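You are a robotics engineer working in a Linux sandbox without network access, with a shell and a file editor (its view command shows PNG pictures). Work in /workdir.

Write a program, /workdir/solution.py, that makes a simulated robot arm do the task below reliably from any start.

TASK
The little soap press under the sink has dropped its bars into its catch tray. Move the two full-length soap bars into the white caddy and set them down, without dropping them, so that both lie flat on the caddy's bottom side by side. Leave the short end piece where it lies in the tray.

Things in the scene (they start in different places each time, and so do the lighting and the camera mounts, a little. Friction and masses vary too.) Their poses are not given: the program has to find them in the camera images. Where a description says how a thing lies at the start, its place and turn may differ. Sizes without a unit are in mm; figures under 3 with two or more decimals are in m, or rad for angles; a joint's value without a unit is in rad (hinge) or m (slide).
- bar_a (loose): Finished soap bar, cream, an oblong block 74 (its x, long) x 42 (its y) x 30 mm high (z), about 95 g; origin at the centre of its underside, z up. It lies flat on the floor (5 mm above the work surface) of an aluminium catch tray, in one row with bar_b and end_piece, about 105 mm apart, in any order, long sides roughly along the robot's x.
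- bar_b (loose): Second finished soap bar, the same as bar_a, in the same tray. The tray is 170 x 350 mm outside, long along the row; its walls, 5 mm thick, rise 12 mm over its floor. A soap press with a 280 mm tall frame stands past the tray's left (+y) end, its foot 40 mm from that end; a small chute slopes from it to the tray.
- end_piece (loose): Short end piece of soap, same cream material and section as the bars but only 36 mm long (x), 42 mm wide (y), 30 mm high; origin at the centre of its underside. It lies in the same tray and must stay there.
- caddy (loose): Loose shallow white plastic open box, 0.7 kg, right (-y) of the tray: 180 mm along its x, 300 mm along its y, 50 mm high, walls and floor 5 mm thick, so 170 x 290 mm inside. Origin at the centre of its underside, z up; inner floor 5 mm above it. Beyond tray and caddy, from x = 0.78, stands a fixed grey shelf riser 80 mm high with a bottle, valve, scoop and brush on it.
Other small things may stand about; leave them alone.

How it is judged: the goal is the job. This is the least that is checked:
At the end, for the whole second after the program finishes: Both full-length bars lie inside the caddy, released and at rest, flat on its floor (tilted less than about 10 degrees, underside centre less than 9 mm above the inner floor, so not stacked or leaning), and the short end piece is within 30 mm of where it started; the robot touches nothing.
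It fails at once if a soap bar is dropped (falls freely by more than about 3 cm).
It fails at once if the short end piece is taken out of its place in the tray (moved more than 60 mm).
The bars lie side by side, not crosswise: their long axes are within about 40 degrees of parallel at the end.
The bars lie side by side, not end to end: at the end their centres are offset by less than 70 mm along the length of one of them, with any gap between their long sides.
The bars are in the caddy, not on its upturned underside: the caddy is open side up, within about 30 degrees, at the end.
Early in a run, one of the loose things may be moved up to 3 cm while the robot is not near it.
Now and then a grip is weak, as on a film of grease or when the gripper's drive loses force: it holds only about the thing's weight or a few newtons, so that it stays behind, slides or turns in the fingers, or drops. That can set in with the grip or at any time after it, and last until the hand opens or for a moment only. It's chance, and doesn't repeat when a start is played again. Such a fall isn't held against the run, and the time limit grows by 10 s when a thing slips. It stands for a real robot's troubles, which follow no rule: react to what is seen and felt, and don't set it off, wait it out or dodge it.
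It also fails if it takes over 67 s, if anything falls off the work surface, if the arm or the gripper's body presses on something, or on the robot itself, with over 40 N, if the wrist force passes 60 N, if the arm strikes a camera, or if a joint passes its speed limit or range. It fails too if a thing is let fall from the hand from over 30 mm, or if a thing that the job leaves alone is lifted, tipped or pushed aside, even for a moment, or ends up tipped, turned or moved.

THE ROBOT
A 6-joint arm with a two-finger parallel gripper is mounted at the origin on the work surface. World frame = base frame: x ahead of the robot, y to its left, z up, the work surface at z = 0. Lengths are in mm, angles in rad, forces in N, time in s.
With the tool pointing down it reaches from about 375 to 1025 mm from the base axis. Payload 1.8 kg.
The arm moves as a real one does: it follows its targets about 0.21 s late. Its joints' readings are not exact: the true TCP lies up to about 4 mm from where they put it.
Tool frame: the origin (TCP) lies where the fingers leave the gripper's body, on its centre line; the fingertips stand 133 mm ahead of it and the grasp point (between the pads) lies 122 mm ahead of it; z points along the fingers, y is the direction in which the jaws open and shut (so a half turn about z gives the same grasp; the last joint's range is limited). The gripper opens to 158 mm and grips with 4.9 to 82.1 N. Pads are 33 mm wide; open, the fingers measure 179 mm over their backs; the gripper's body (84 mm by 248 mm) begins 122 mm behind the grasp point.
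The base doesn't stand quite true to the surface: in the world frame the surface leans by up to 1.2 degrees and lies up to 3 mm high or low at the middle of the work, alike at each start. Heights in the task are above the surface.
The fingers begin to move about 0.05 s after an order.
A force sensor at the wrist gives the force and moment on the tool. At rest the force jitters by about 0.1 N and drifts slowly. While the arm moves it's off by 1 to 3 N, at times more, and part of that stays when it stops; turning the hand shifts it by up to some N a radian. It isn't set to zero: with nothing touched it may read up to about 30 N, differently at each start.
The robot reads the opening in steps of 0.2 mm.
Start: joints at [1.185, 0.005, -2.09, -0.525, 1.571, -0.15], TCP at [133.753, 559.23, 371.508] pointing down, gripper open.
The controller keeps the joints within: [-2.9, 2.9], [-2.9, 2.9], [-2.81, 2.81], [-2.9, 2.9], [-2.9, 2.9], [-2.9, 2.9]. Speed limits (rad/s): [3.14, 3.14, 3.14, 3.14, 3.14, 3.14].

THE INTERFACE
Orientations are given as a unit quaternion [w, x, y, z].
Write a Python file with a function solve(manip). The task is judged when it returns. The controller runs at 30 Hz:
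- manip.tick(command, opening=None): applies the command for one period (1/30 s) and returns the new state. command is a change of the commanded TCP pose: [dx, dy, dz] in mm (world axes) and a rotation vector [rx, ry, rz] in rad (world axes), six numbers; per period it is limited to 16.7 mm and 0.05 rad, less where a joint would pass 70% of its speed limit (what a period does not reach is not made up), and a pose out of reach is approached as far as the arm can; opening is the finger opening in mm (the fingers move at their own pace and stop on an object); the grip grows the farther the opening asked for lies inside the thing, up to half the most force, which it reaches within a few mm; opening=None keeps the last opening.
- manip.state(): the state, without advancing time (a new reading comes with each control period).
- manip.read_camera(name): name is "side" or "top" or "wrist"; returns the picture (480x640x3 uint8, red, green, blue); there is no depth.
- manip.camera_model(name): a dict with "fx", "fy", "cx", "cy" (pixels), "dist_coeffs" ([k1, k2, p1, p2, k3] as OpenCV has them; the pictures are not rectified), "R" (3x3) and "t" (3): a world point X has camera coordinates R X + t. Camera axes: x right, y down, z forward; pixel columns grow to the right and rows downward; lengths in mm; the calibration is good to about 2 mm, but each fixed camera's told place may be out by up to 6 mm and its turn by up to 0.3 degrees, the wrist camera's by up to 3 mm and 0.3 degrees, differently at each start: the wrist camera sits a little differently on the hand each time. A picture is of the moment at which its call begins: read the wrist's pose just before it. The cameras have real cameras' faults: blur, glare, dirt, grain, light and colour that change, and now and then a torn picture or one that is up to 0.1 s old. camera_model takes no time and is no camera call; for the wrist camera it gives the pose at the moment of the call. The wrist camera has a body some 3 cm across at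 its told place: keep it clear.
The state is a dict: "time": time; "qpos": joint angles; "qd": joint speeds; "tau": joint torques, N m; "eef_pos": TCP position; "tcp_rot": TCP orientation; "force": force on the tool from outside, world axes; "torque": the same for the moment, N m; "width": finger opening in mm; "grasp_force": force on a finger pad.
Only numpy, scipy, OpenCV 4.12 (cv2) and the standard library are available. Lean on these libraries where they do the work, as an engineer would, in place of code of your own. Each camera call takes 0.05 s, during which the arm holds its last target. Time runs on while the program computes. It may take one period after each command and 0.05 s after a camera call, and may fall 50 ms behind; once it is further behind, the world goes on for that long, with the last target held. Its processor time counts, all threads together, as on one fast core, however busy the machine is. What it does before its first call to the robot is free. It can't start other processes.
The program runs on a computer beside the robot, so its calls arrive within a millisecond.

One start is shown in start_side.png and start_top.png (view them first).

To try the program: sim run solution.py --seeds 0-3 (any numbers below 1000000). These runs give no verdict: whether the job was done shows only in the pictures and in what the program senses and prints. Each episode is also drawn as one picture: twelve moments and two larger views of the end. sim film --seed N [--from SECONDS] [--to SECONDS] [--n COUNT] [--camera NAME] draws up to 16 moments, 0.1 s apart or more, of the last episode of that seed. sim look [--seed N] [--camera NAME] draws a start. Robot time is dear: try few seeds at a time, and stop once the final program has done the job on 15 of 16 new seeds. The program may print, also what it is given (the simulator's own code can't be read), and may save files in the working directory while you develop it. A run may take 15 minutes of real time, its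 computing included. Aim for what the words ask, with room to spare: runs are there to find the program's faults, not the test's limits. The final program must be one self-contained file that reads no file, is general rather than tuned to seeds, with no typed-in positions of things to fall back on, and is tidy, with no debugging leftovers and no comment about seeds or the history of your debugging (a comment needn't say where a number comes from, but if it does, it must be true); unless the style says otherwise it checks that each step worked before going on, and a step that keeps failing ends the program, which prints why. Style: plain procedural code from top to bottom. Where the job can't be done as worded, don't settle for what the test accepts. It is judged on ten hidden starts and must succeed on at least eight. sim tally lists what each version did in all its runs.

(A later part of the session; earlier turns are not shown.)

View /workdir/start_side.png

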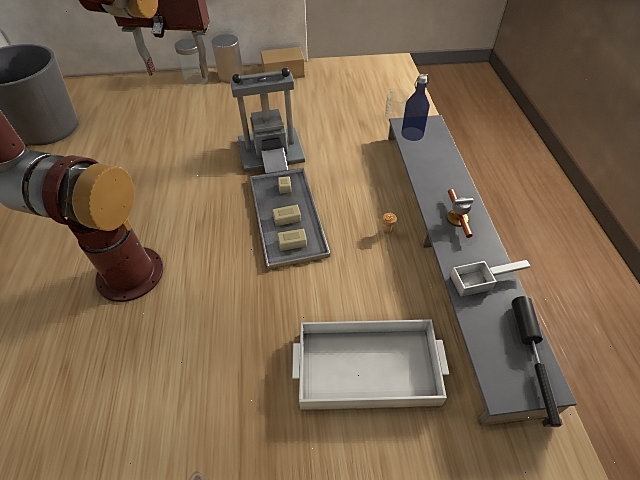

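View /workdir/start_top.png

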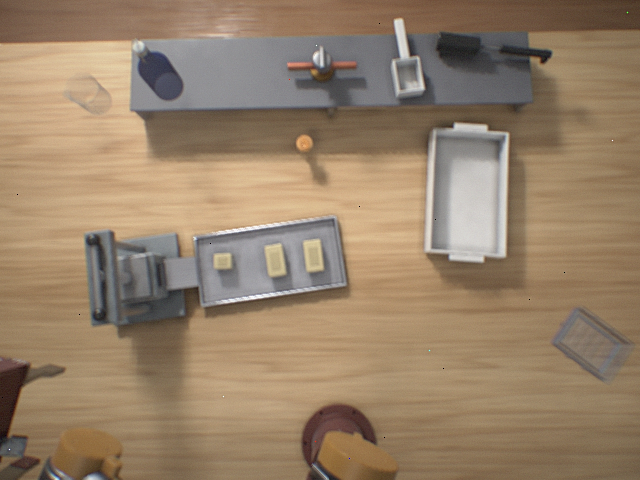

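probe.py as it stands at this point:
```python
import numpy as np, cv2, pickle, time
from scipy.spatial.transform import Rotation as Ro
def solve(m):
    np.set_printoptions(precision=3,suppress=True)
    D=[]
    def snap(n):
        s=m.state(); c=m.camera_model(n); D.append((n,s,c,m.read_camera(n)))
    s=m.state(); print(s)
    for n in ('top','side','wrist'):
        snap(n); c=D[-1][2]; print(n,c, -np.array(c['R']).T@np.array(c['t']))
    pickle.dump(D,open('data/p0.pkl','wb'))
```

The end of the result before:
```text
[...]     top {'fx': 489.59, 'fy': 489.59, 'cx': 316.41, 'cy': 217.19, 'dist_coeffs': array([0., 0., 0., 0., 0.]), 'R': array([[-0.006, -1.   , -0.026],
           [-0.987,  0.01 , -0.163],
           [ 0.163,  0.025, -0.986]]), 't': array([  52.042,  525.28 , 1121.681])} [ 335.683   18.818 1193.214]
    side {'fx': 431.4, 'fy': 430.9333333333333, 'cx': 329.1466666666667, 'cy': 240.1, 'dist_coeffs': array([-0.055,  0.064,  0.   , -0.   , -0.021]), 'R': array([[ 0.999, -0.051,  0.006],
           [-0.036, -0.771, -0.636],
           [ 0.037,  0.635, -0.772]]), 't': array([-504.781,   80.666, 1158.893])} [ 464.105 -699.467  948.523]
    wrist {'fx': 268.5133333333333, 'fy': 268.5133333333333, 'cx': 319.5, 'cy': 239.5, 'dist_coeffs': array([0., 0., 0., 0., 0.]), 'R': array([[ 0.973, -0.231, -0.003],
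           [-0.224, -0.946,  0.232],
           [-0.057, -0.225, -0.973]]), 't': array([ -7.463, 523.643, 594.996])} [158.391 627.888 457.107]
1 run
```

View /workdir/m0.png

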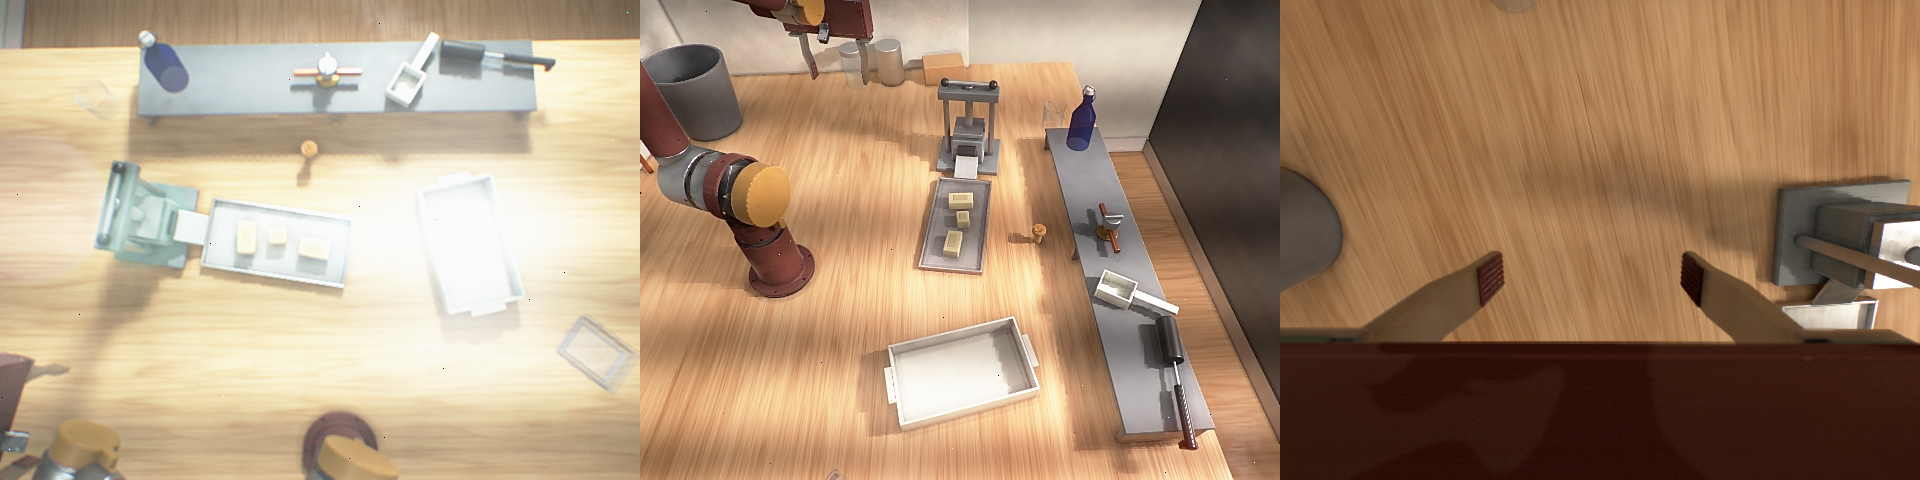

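```bash
cd /workdir; cat > probe.py <<'E'
import numpy as np, cv2, pickle, time, os, glob
from scipy.spatial.transform import Rotation as Ro
def solve(m):
    np.set_printoptions(precision=2,suppress=True)
    D=[];L=[]
    def snap(n):
        s=m.state(); c=m.camera_model(n); D.append((n,s,c,m.read_camera(n)))
    def rot(s): return Ro.from_quat(s['tcp_rot'],scalar_first=True)
    def move(p,yaw,T):
        s=m.state(); d=np.array(p)-s['eef_pos']; R=Ro.from_euler('z',yaw)*Ro.from_euler('x',np.pi)
        r=(R*rot(s).inv()).as_rotvec(); n=int(T*30); u=np.linspace(0,1,n+1); u=np.diff(u*u*(3-2*u))
        for k in u: L.append(m.tick(np.r_[d*k,r*k]))
        for k in range(14): L.append(m.tick(np.zeros(6)))
        print(L[-1]['eef_pos']-p,L[-1]['qpos'],L[-1]['force'])
    for n in ('top','side','top','side'): snap(n)
    move([200,500,470],1.0,0.7)
    move([450,180,470],0,1.4); snap('wrist')
    move([450,130,290],0,0.8); snap('wrist');snap('wrist')
    move([500,-260,290],0,1.3); snap('wrist');snap('top');snap('side')
    pickle.dump((D,L),open('data/s_%d.pkl'%time.time_ns(),'wb'))
E
sim run probe.py --seeds 1-12 | tail -40; ls data
```

```text
  peaks (forces smoothed over 0.04 s; joint_speed as a share of its limit): {'wrist_N': 2.81, 'joint_speed': 0.29}
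  printed:
    [0.85 4.61 5.13] [ 1.03 -0.17 -1.99 -0.26  1.57  0.03] [ -7.24  -5.76 -10.49]
    [-0.3   0.29  1.46] [ 0.2  -0.31 -2.09 -0.22  1.57  0.2 ] [ -9.65  -6.49 -10.43]
    [ 1.89 -0.04  2.01] [ 0.1  -0.1  -2.43 -0.76  1.57  0.1 ] [-9.75 -6.71 -9.8 ]
    [-0.7   1.15 -1.35] [-0.63  0.11 -2.22 -0.76  1.57 -0.63] [-10.13  -7.   -10.6 ]
seed 10: ran (7.87 s)
  peaks (forces smoothed over 0.04 s; joint_speed as a share of its limit): {'wrist_N': 2.81, 'joint_speed': 0.29}
  printed:
    [0.85 4.61 5.12] [ 1.03 -0.17 -1.99 -0.26  1.57  0.03] [ 4.65 23.47 13.7 ]
    [-0.3   0.29  1.46] [ 0.2  -0.31 -2.09 -0.22  1.57  0.2 ] [ 6.4  24.3  13.07]
    [ 1.88 -0.04  2.  ] [ 0.1  -0.1  -2.43 -0.76  1.57  0.1 ] [ 6.14 24.14 13.25]
    [-0.7   1.15 -1.35] [-0.63  0.11 -2.22 -0.76  1.57 -0.63] [ 6.13 24.55 12.87]
seed 11: ran (7.87 s)
  peaks (forces smoothed over 0.04 s; joint_speed as a share of its limit): {'wrist_N': 2.81, 'joint_speed': 0.29}
  printed:
    [0.86 4.61 5.12] [ 1.03 -0.17 -1.99 -0.26  1.57  0.03] [-11.15   5.96  -8.5 ]
    [-0.3   0.3   1.46] [ 0.2  -0.31 -2.09 -0.22  1.57  0.2 ] [-11.98   7.79  -8.25]
    [ 1.89 -0.04  2.01] [ 0.1  -0.1  -2.43 -0.76  1.57  0.1 ] [-12.18   8.39  -7.99]
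    [-0.7   1.15 -1.35] [-0.63  0.11 -2.22 -0.76  1.57 -0.63] [-11.91   8.53  -8.37]
seed 12: ran (7.87 s)
  peaks (forces smoothed over 0.04 s; joint_speed as a share of its limit): {'wrist_N': 2.81, 'joint_speed': 0.29}
  printed:
    [0.86 4.61 5.12] [ 1.03 -0.17 -1.99 -0.26  1.57  0.03] [ 5.01 17.54 -4.43]
    [-0.3   0.3   1.46] [ 0.2  -0.31 -2.09 -0.22  1.57  0.2 ] [ 5.77 18.72 -4.94]
    [ 1.89 -0.04  2.  ] [ 0.1  -0.1  -2.43 -0.76  1.57  0.1 ] [ 5.61 19.09 -4.67]
    [-0.7   1.15 -1.35] [-0.63  0.11 -2.22 -0.76  1.57 -0.63] [ 6.17 18.66 -4.95]
seed 1 drawn, picture: /workdir/pics/film_13_1.png
seed 2 drawn, picture: /workdir/pics/film_13_2.png
seed 3 drawn, picture: /workdir/pics/film_13_3.png
seed 4 drawn, picture: /workdir/pics/film_13_4.png
seed 5 drawn, picture: /workdir/pics/film_13_5.png
seed 6 drawn, picture: /workdir/pics/film_13_6.png
seed 7 drawn, picture: /workdir/pics/film_13_7.png
seed 8 drawn, picture: /workdir/pics/film_13_8.png
seed 9 drawn, picture: /workdir/pics/film_13_9.png
seed 10 drawn, picture: /workdir/pics/film_13_10.png
seed 11 drawn, picture: /workdir/pics/film_13_11.png
seed 12 drawn, picture: /workdir/pics/film_13_12.png
12 run
p0.pkl
s_1799218389824590569.pkl
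s_1799218389982679351.pkl
s_1799218389984915078.pkl
s_1799218390042190268.pkl
s_1799218406027119849.pkl
s_1799218406432754595.pkl
s_1799218406729965838.pkl
s_1799218407510370960.pkl
s_1799218421410002697.pkl
s_1799218422391984152.pkl
s_1799218422441705706.pkl
s_1799218424048385885.pkl
```

```bash
cd /workdir; python3 -c "
import pickle,cv2,numpy as np,glob
F=sorted(glob.glob('data/s_*.pkl'))
A=[pickle.load(open(f,'rb'))[0] for f in F]
for name,k in (('m0',5),('m1',7),('m2',1)):
  im=[a[k][3][:(350 if k>3 else 480),:,::-1] for a in A]
  cv2.imwrite(name+'.png',np.vstack([np.hstack(im[i:i+3]) for i in range(0,12,3)]))
D,L=pickle.load(open(F[0],'rb'))
np.set_printoptions(precision=2,suppress=True)
for s in L[90:135]: print(round(s['time'],2),s['eef_pos'],s['force'])
"
```

View /workdir/m0.png

View /workdir/m1.png

View /workdir/m2.png

```text
3.23 [449.7  180.3  471.46] [-14.99   3.12  -5.2 ]
3.32 [450.11 180.22 471.44] [-14.82   2.98  -4.83]
3.35 [450.24 180.18 471.44] [-14.82   3.62  -4.65]
3.38 [450.37 180.15 471.42] [-14.76   3.55  -4.8 ]
3.42 [450.65 180.09 471.47] [-15.12   3.04  -5.37]
3.45 [451.28 179.93 471.74] [-14.26   2.78  -5.11]
3.48 [452.26 179.58 471.99] [-14.47   4.38  -3.5 ]
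3.52 [453.06 178.88 471.06] [-15.34   3.56  -0.83]
3.55 [453.39 177.92 468.01] [-14.58   3.3   -1.29]
3.58 [453.33 176.64 462.76] [-14.01   5.01  -1.47]
3.62 [453.11 174.94 455.98] [-14.65   5.17  -4.14]
3.65 [453.   172.99 448.47] [-16.35   4.38  -7.3 ]
3.68 [453.09 170.92 440.6 ] [-16.08   2.93  -4.25]
3.72 [453.37 168.69 432.31] [-13.64   3.79  -2.11]
3.75 [453.72 166.27 423.42] [-14.77   2.98  -3.15]
3.78 [454.04 163.68 413.87] [-15.12   3.72  -3.91]
3.82 [454.27 160.94 403.73] [-15.63   3.39  -3.55]
3.85 [454.42 158.1  393.21] [-16.01   2.79  -3.5 ]
3.88 [454.54 155.22 382.53] [-17.08   3.03  -6.94]
3.92 [454.62 152.32 371.88] [-16.93   2.96  -6.67]
3.95 [454.67 149.47 361.42] [-16.63   2.53  -6.48]
3.98 [454.66 146.68 351.3 ] [-15.9    0.99  -5.97]
4.02 [454.58 144.02 341.66] [-14.32   2.01  -7.32]
4.05 [454.42 141.51 332.63] [-15.93   2.76  -8.69]
4.08 [454.19 139.21 324.38] [-15.23   2.73  -8.38]
4.12 [453.89 137.16 317.06] [-14.75   2.56  -8.6 ]
4.15 [453.54 135.4  310.84] [-16.2    0.88  -7.2 ]
4.18 [453.22 133.99 305.84] [-15.22   0.36  -6.82]
4.22 [453.02 132.92 302.08] [-14.28   2.26  -6.64]
4.25 [452.99 132.12 299.41] [-15.37   2.35  -7.44]
4.28 [453.07 131.51 297.55] [-14.42   2.67  -7.52]
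4.32 [453.12 131.05 296.24] [-14.92   2.23  -6.57]
4.35 [453.06 130.73 295.25] [-15.19   2.72  -5.78]
4.38 [452.91 130.52 294.44] [-15.21   3.    -5.38]
4.42 [452.7  130.34 293.75] [-15.2    2.92  -4.88]
4.45 [452.47 130.19 293.16] [-15.21   2.72  -5.13]
4.48 [452.24 130.08 292.69] [-15.3    3.03  -5.47]
4.52 [452.05 130.02 292.31] [-15.25   3.26  -5.13]
4.55 [451.88 129.95 292.  ] [-15.01   3.38  -5.43]
4.68 [451.41 129.8  291.15] [-14.73   2.77  -5.41]
4.72 [451.32 129.76 290.99] [-15.15   3.    -5.13]
4.75 [451.25 129.67 290.86] [-14.75   3.32  -4.75]
4.78 [451.22 129.34 290.73] [-15.31   3.4   -4.11]
4.82 [451.29 128.52 290.59] [-14.92   3.78  -3.94]
4.85 [451.48 127.01 290.33] [-14.54   4.8   -3.59]
```

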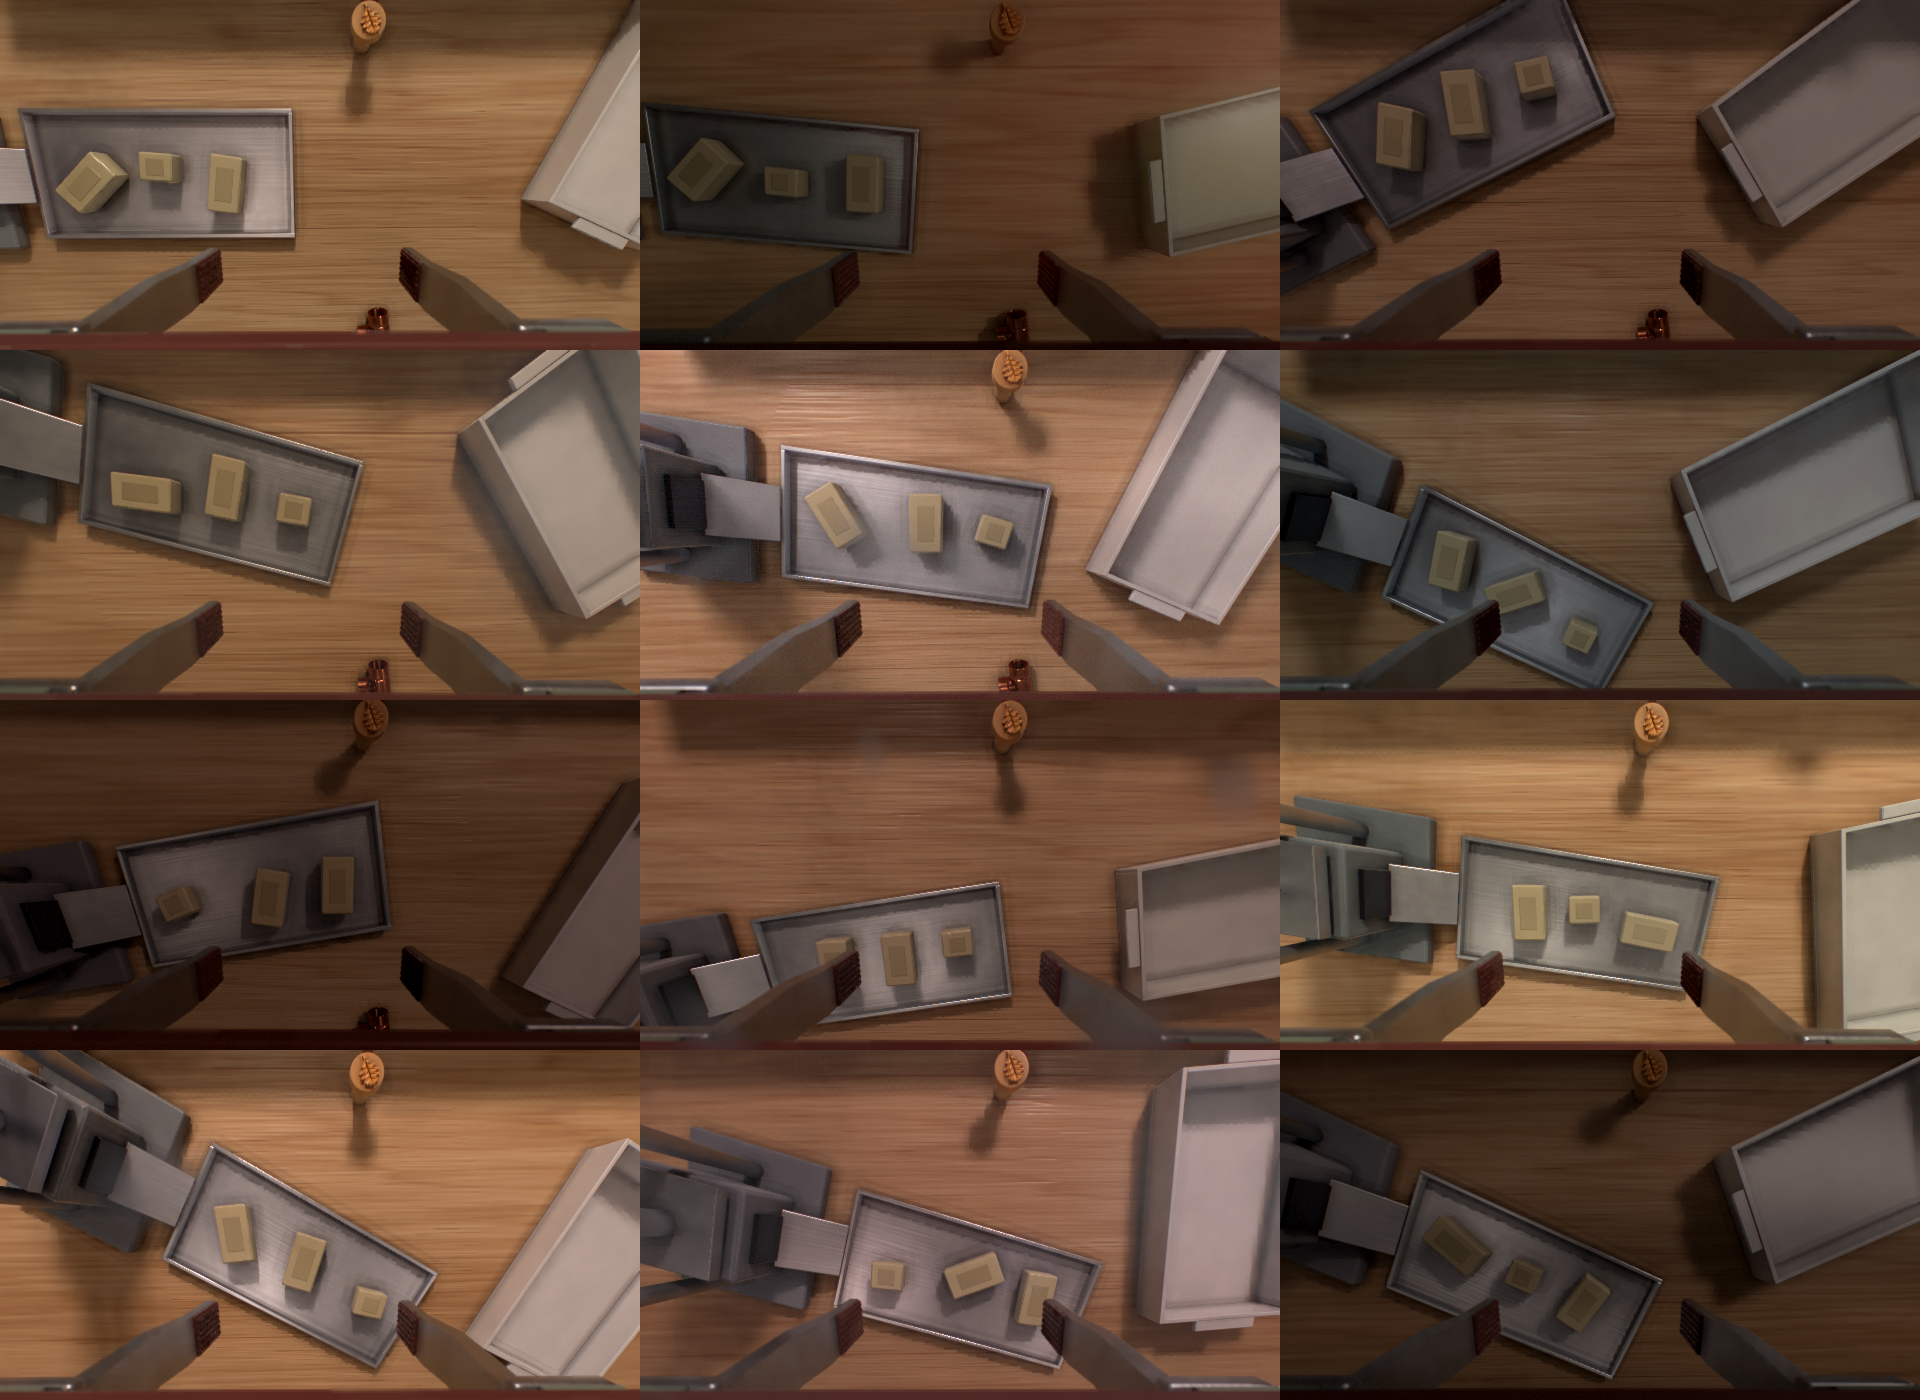

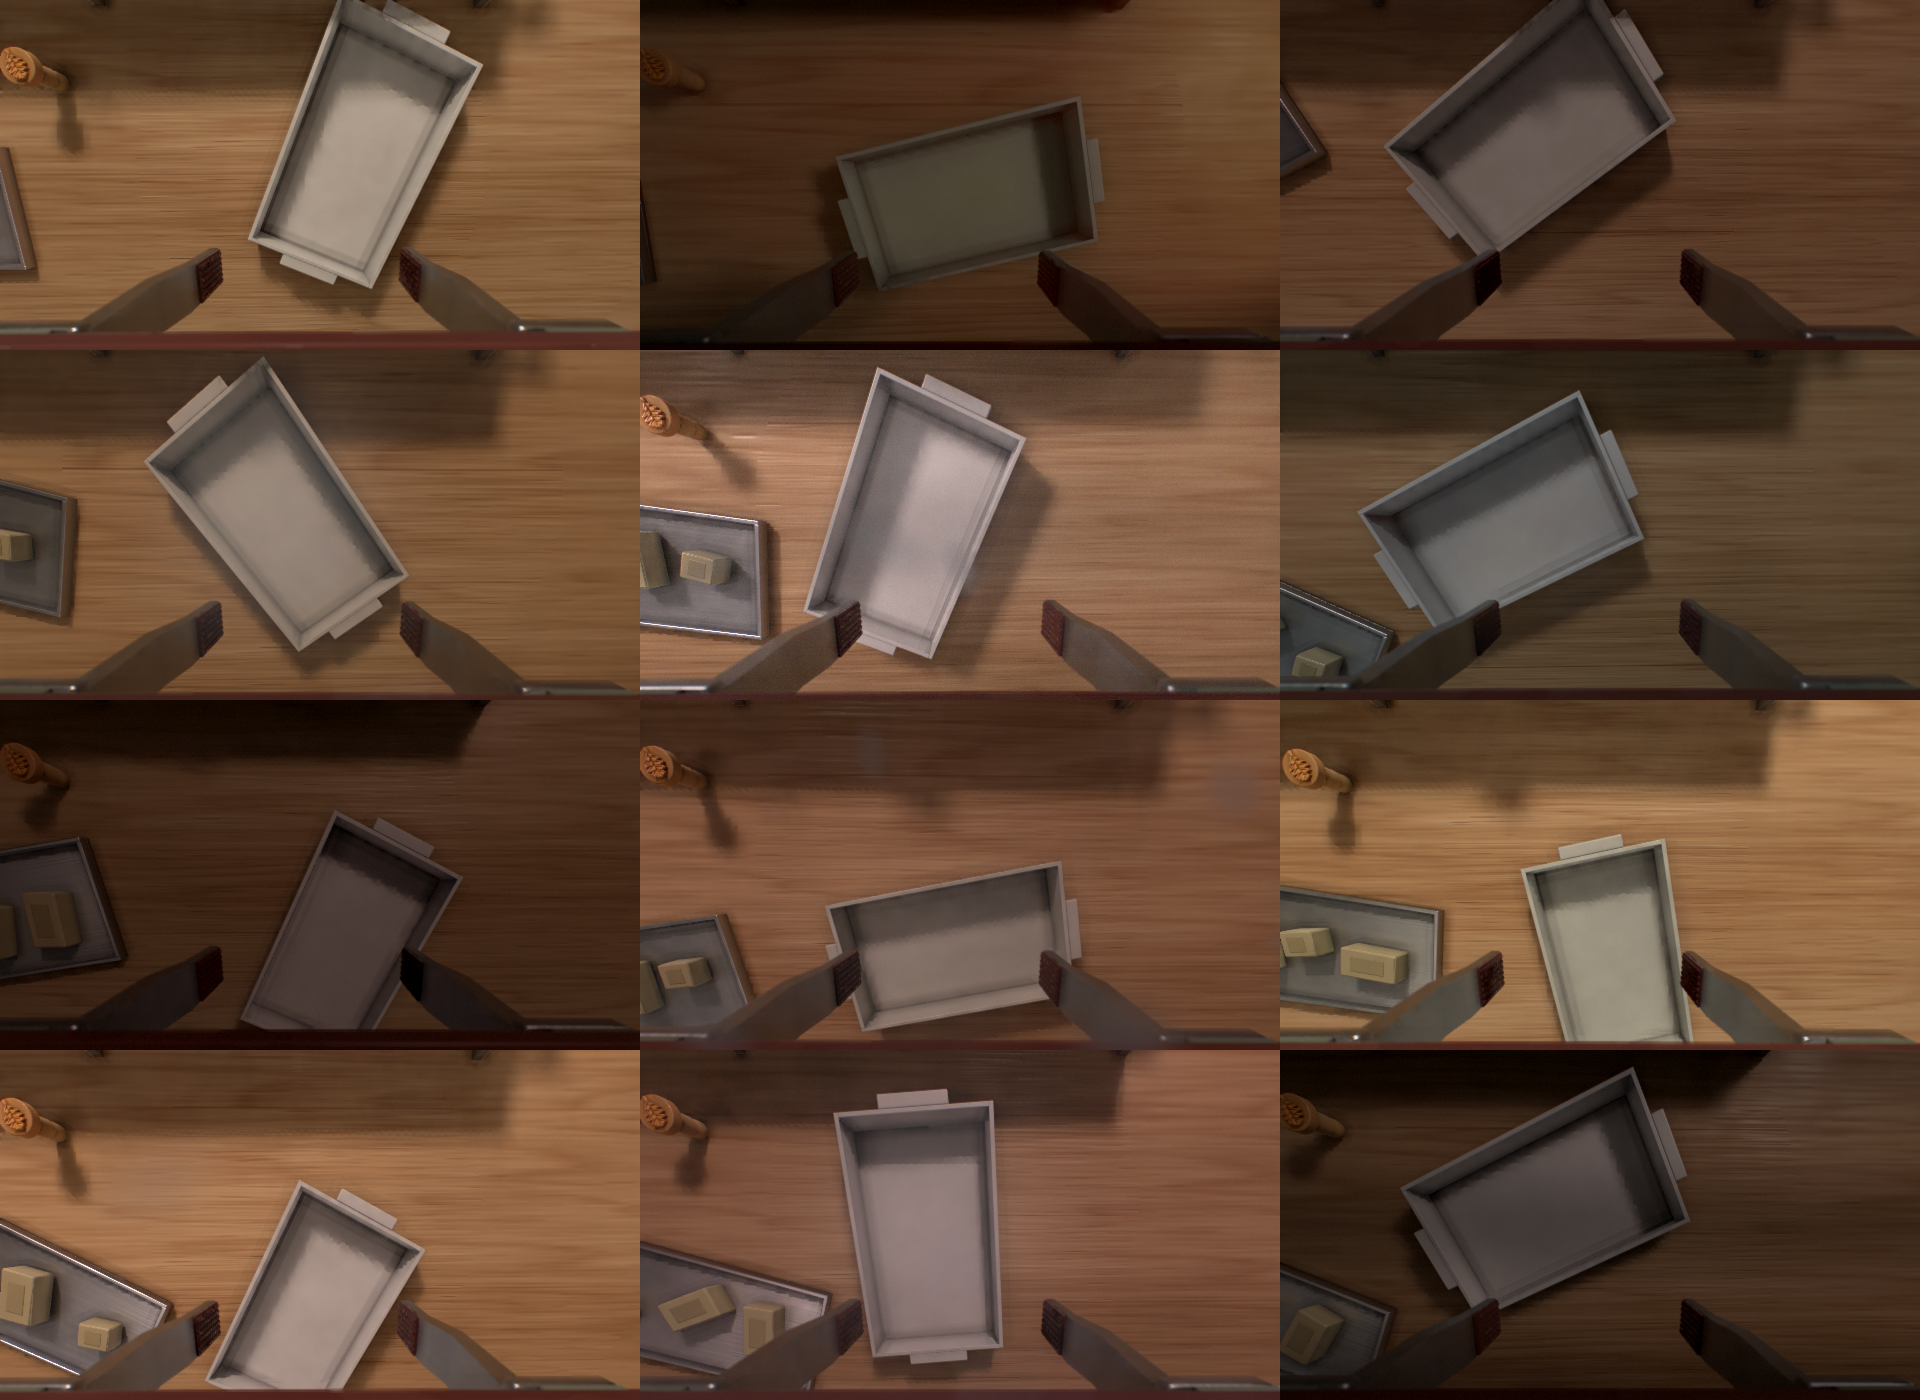

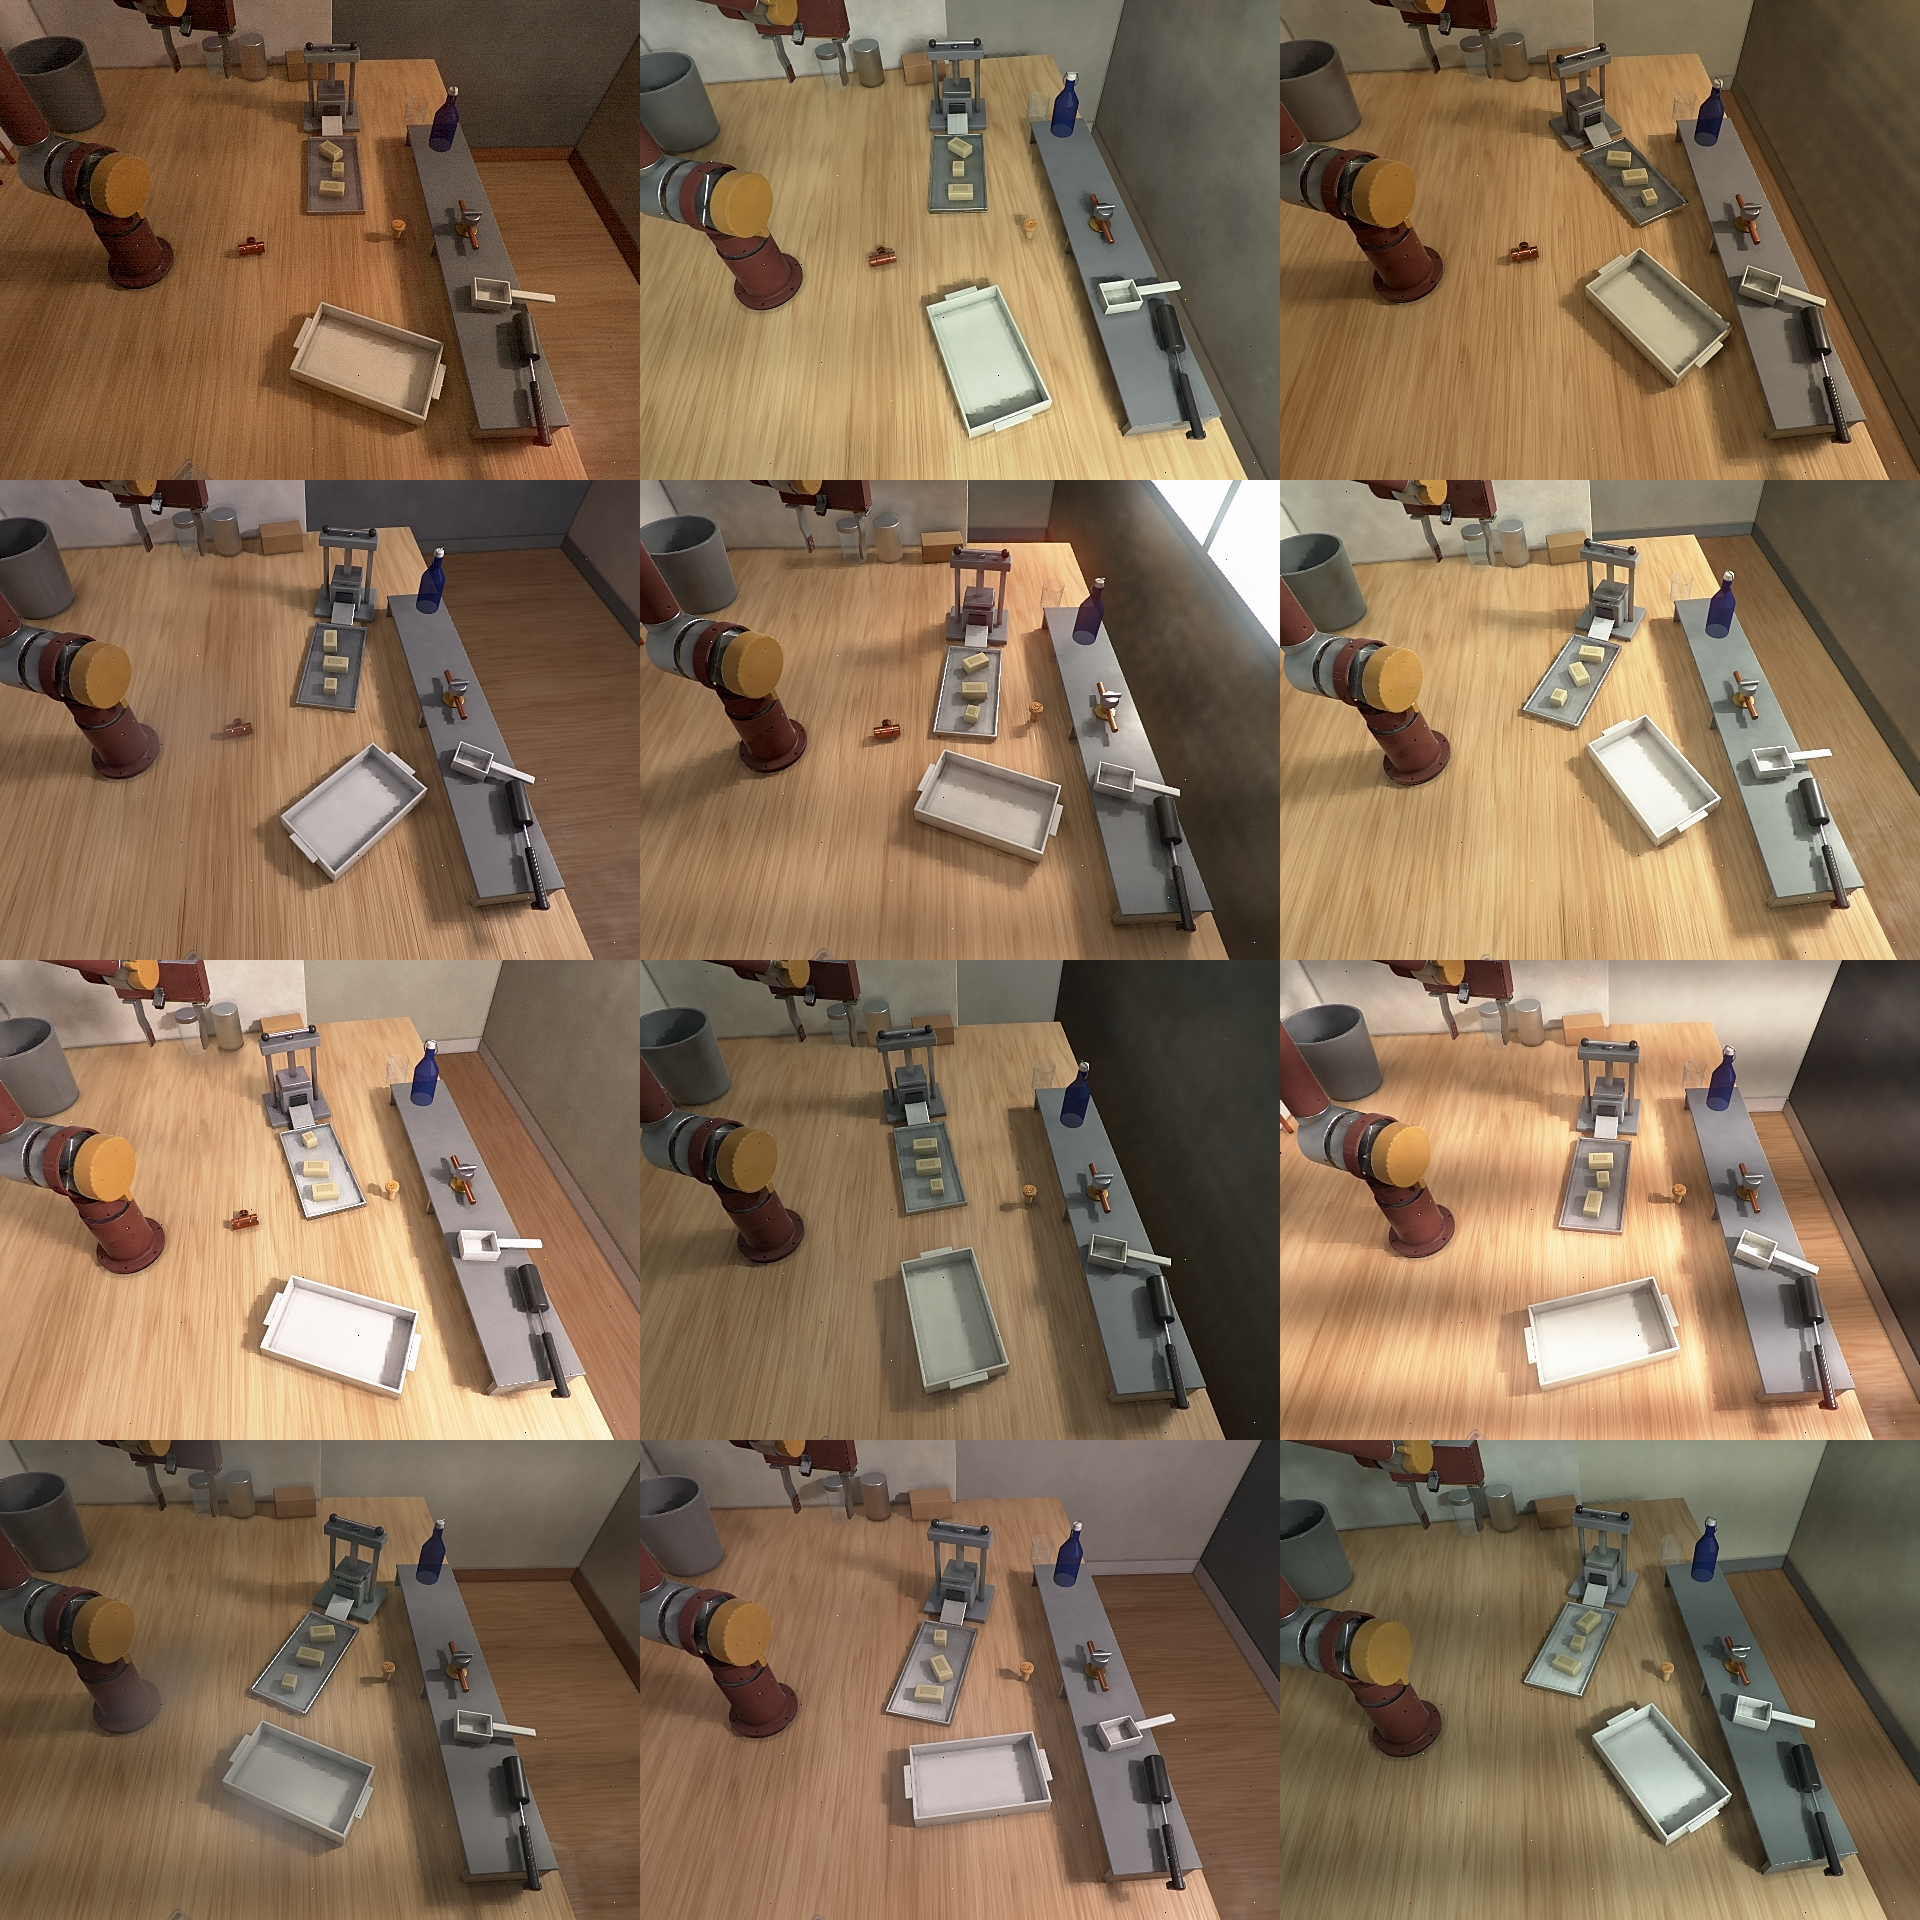

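```bash
cd /workdir; cat > ld.py <<'E'
import pickle,cv2,numpy as np,glob
np.set_printoptions(precision=2,suppress=True,linewidth=200)
F=sorted(glob.glob('data/s_*.pkl'))
A=[pickle.load(open(f,'rb'))[0] for f in F]
def grid(im,n,name):
    im=list(im)
    while len(im)%n: im.append(im[0]*0)
    cv2.imwrite(name,np.vstack([np.hstack(im[i:i+n]) for i in range(0,len(im),n)]))
E
python3 -c "
from ld import *
out=[]
for i in (0,1,2,5,6,8):
  for k in (5,1):
    im=cv2.GaussianBlur(A[i][k][3].astype(np.float32),(0,0),1)
    L=np.log(im+4); u=L[...,0]-L[...,1]; v=L[...,1]-L[...,2]
    o=np.dstack([128-(v-np.median(v))*300,128+0*u,128+(u-np.median(u))*500]).clip(0,255).astype(np.uint8)
    out.append(o[:400])
grid(out,4,'m0.png')
a=A[8]; cv2.imwrite('m1.png',np.hstack([cv2.resize(a[1][3][40:300,240:500,::-1],None,fx=3.5,fy=3.5,interpolation=cv2.INTER_CUBIC),cv2.resize(a[4][3][60:320,60:320,::-1],None,fx=3.5,fy=3.5,interpolation=cv2.INTER_CUBIC)]))
"
```

View /workdir/m0.png

View /workdir/m1.png

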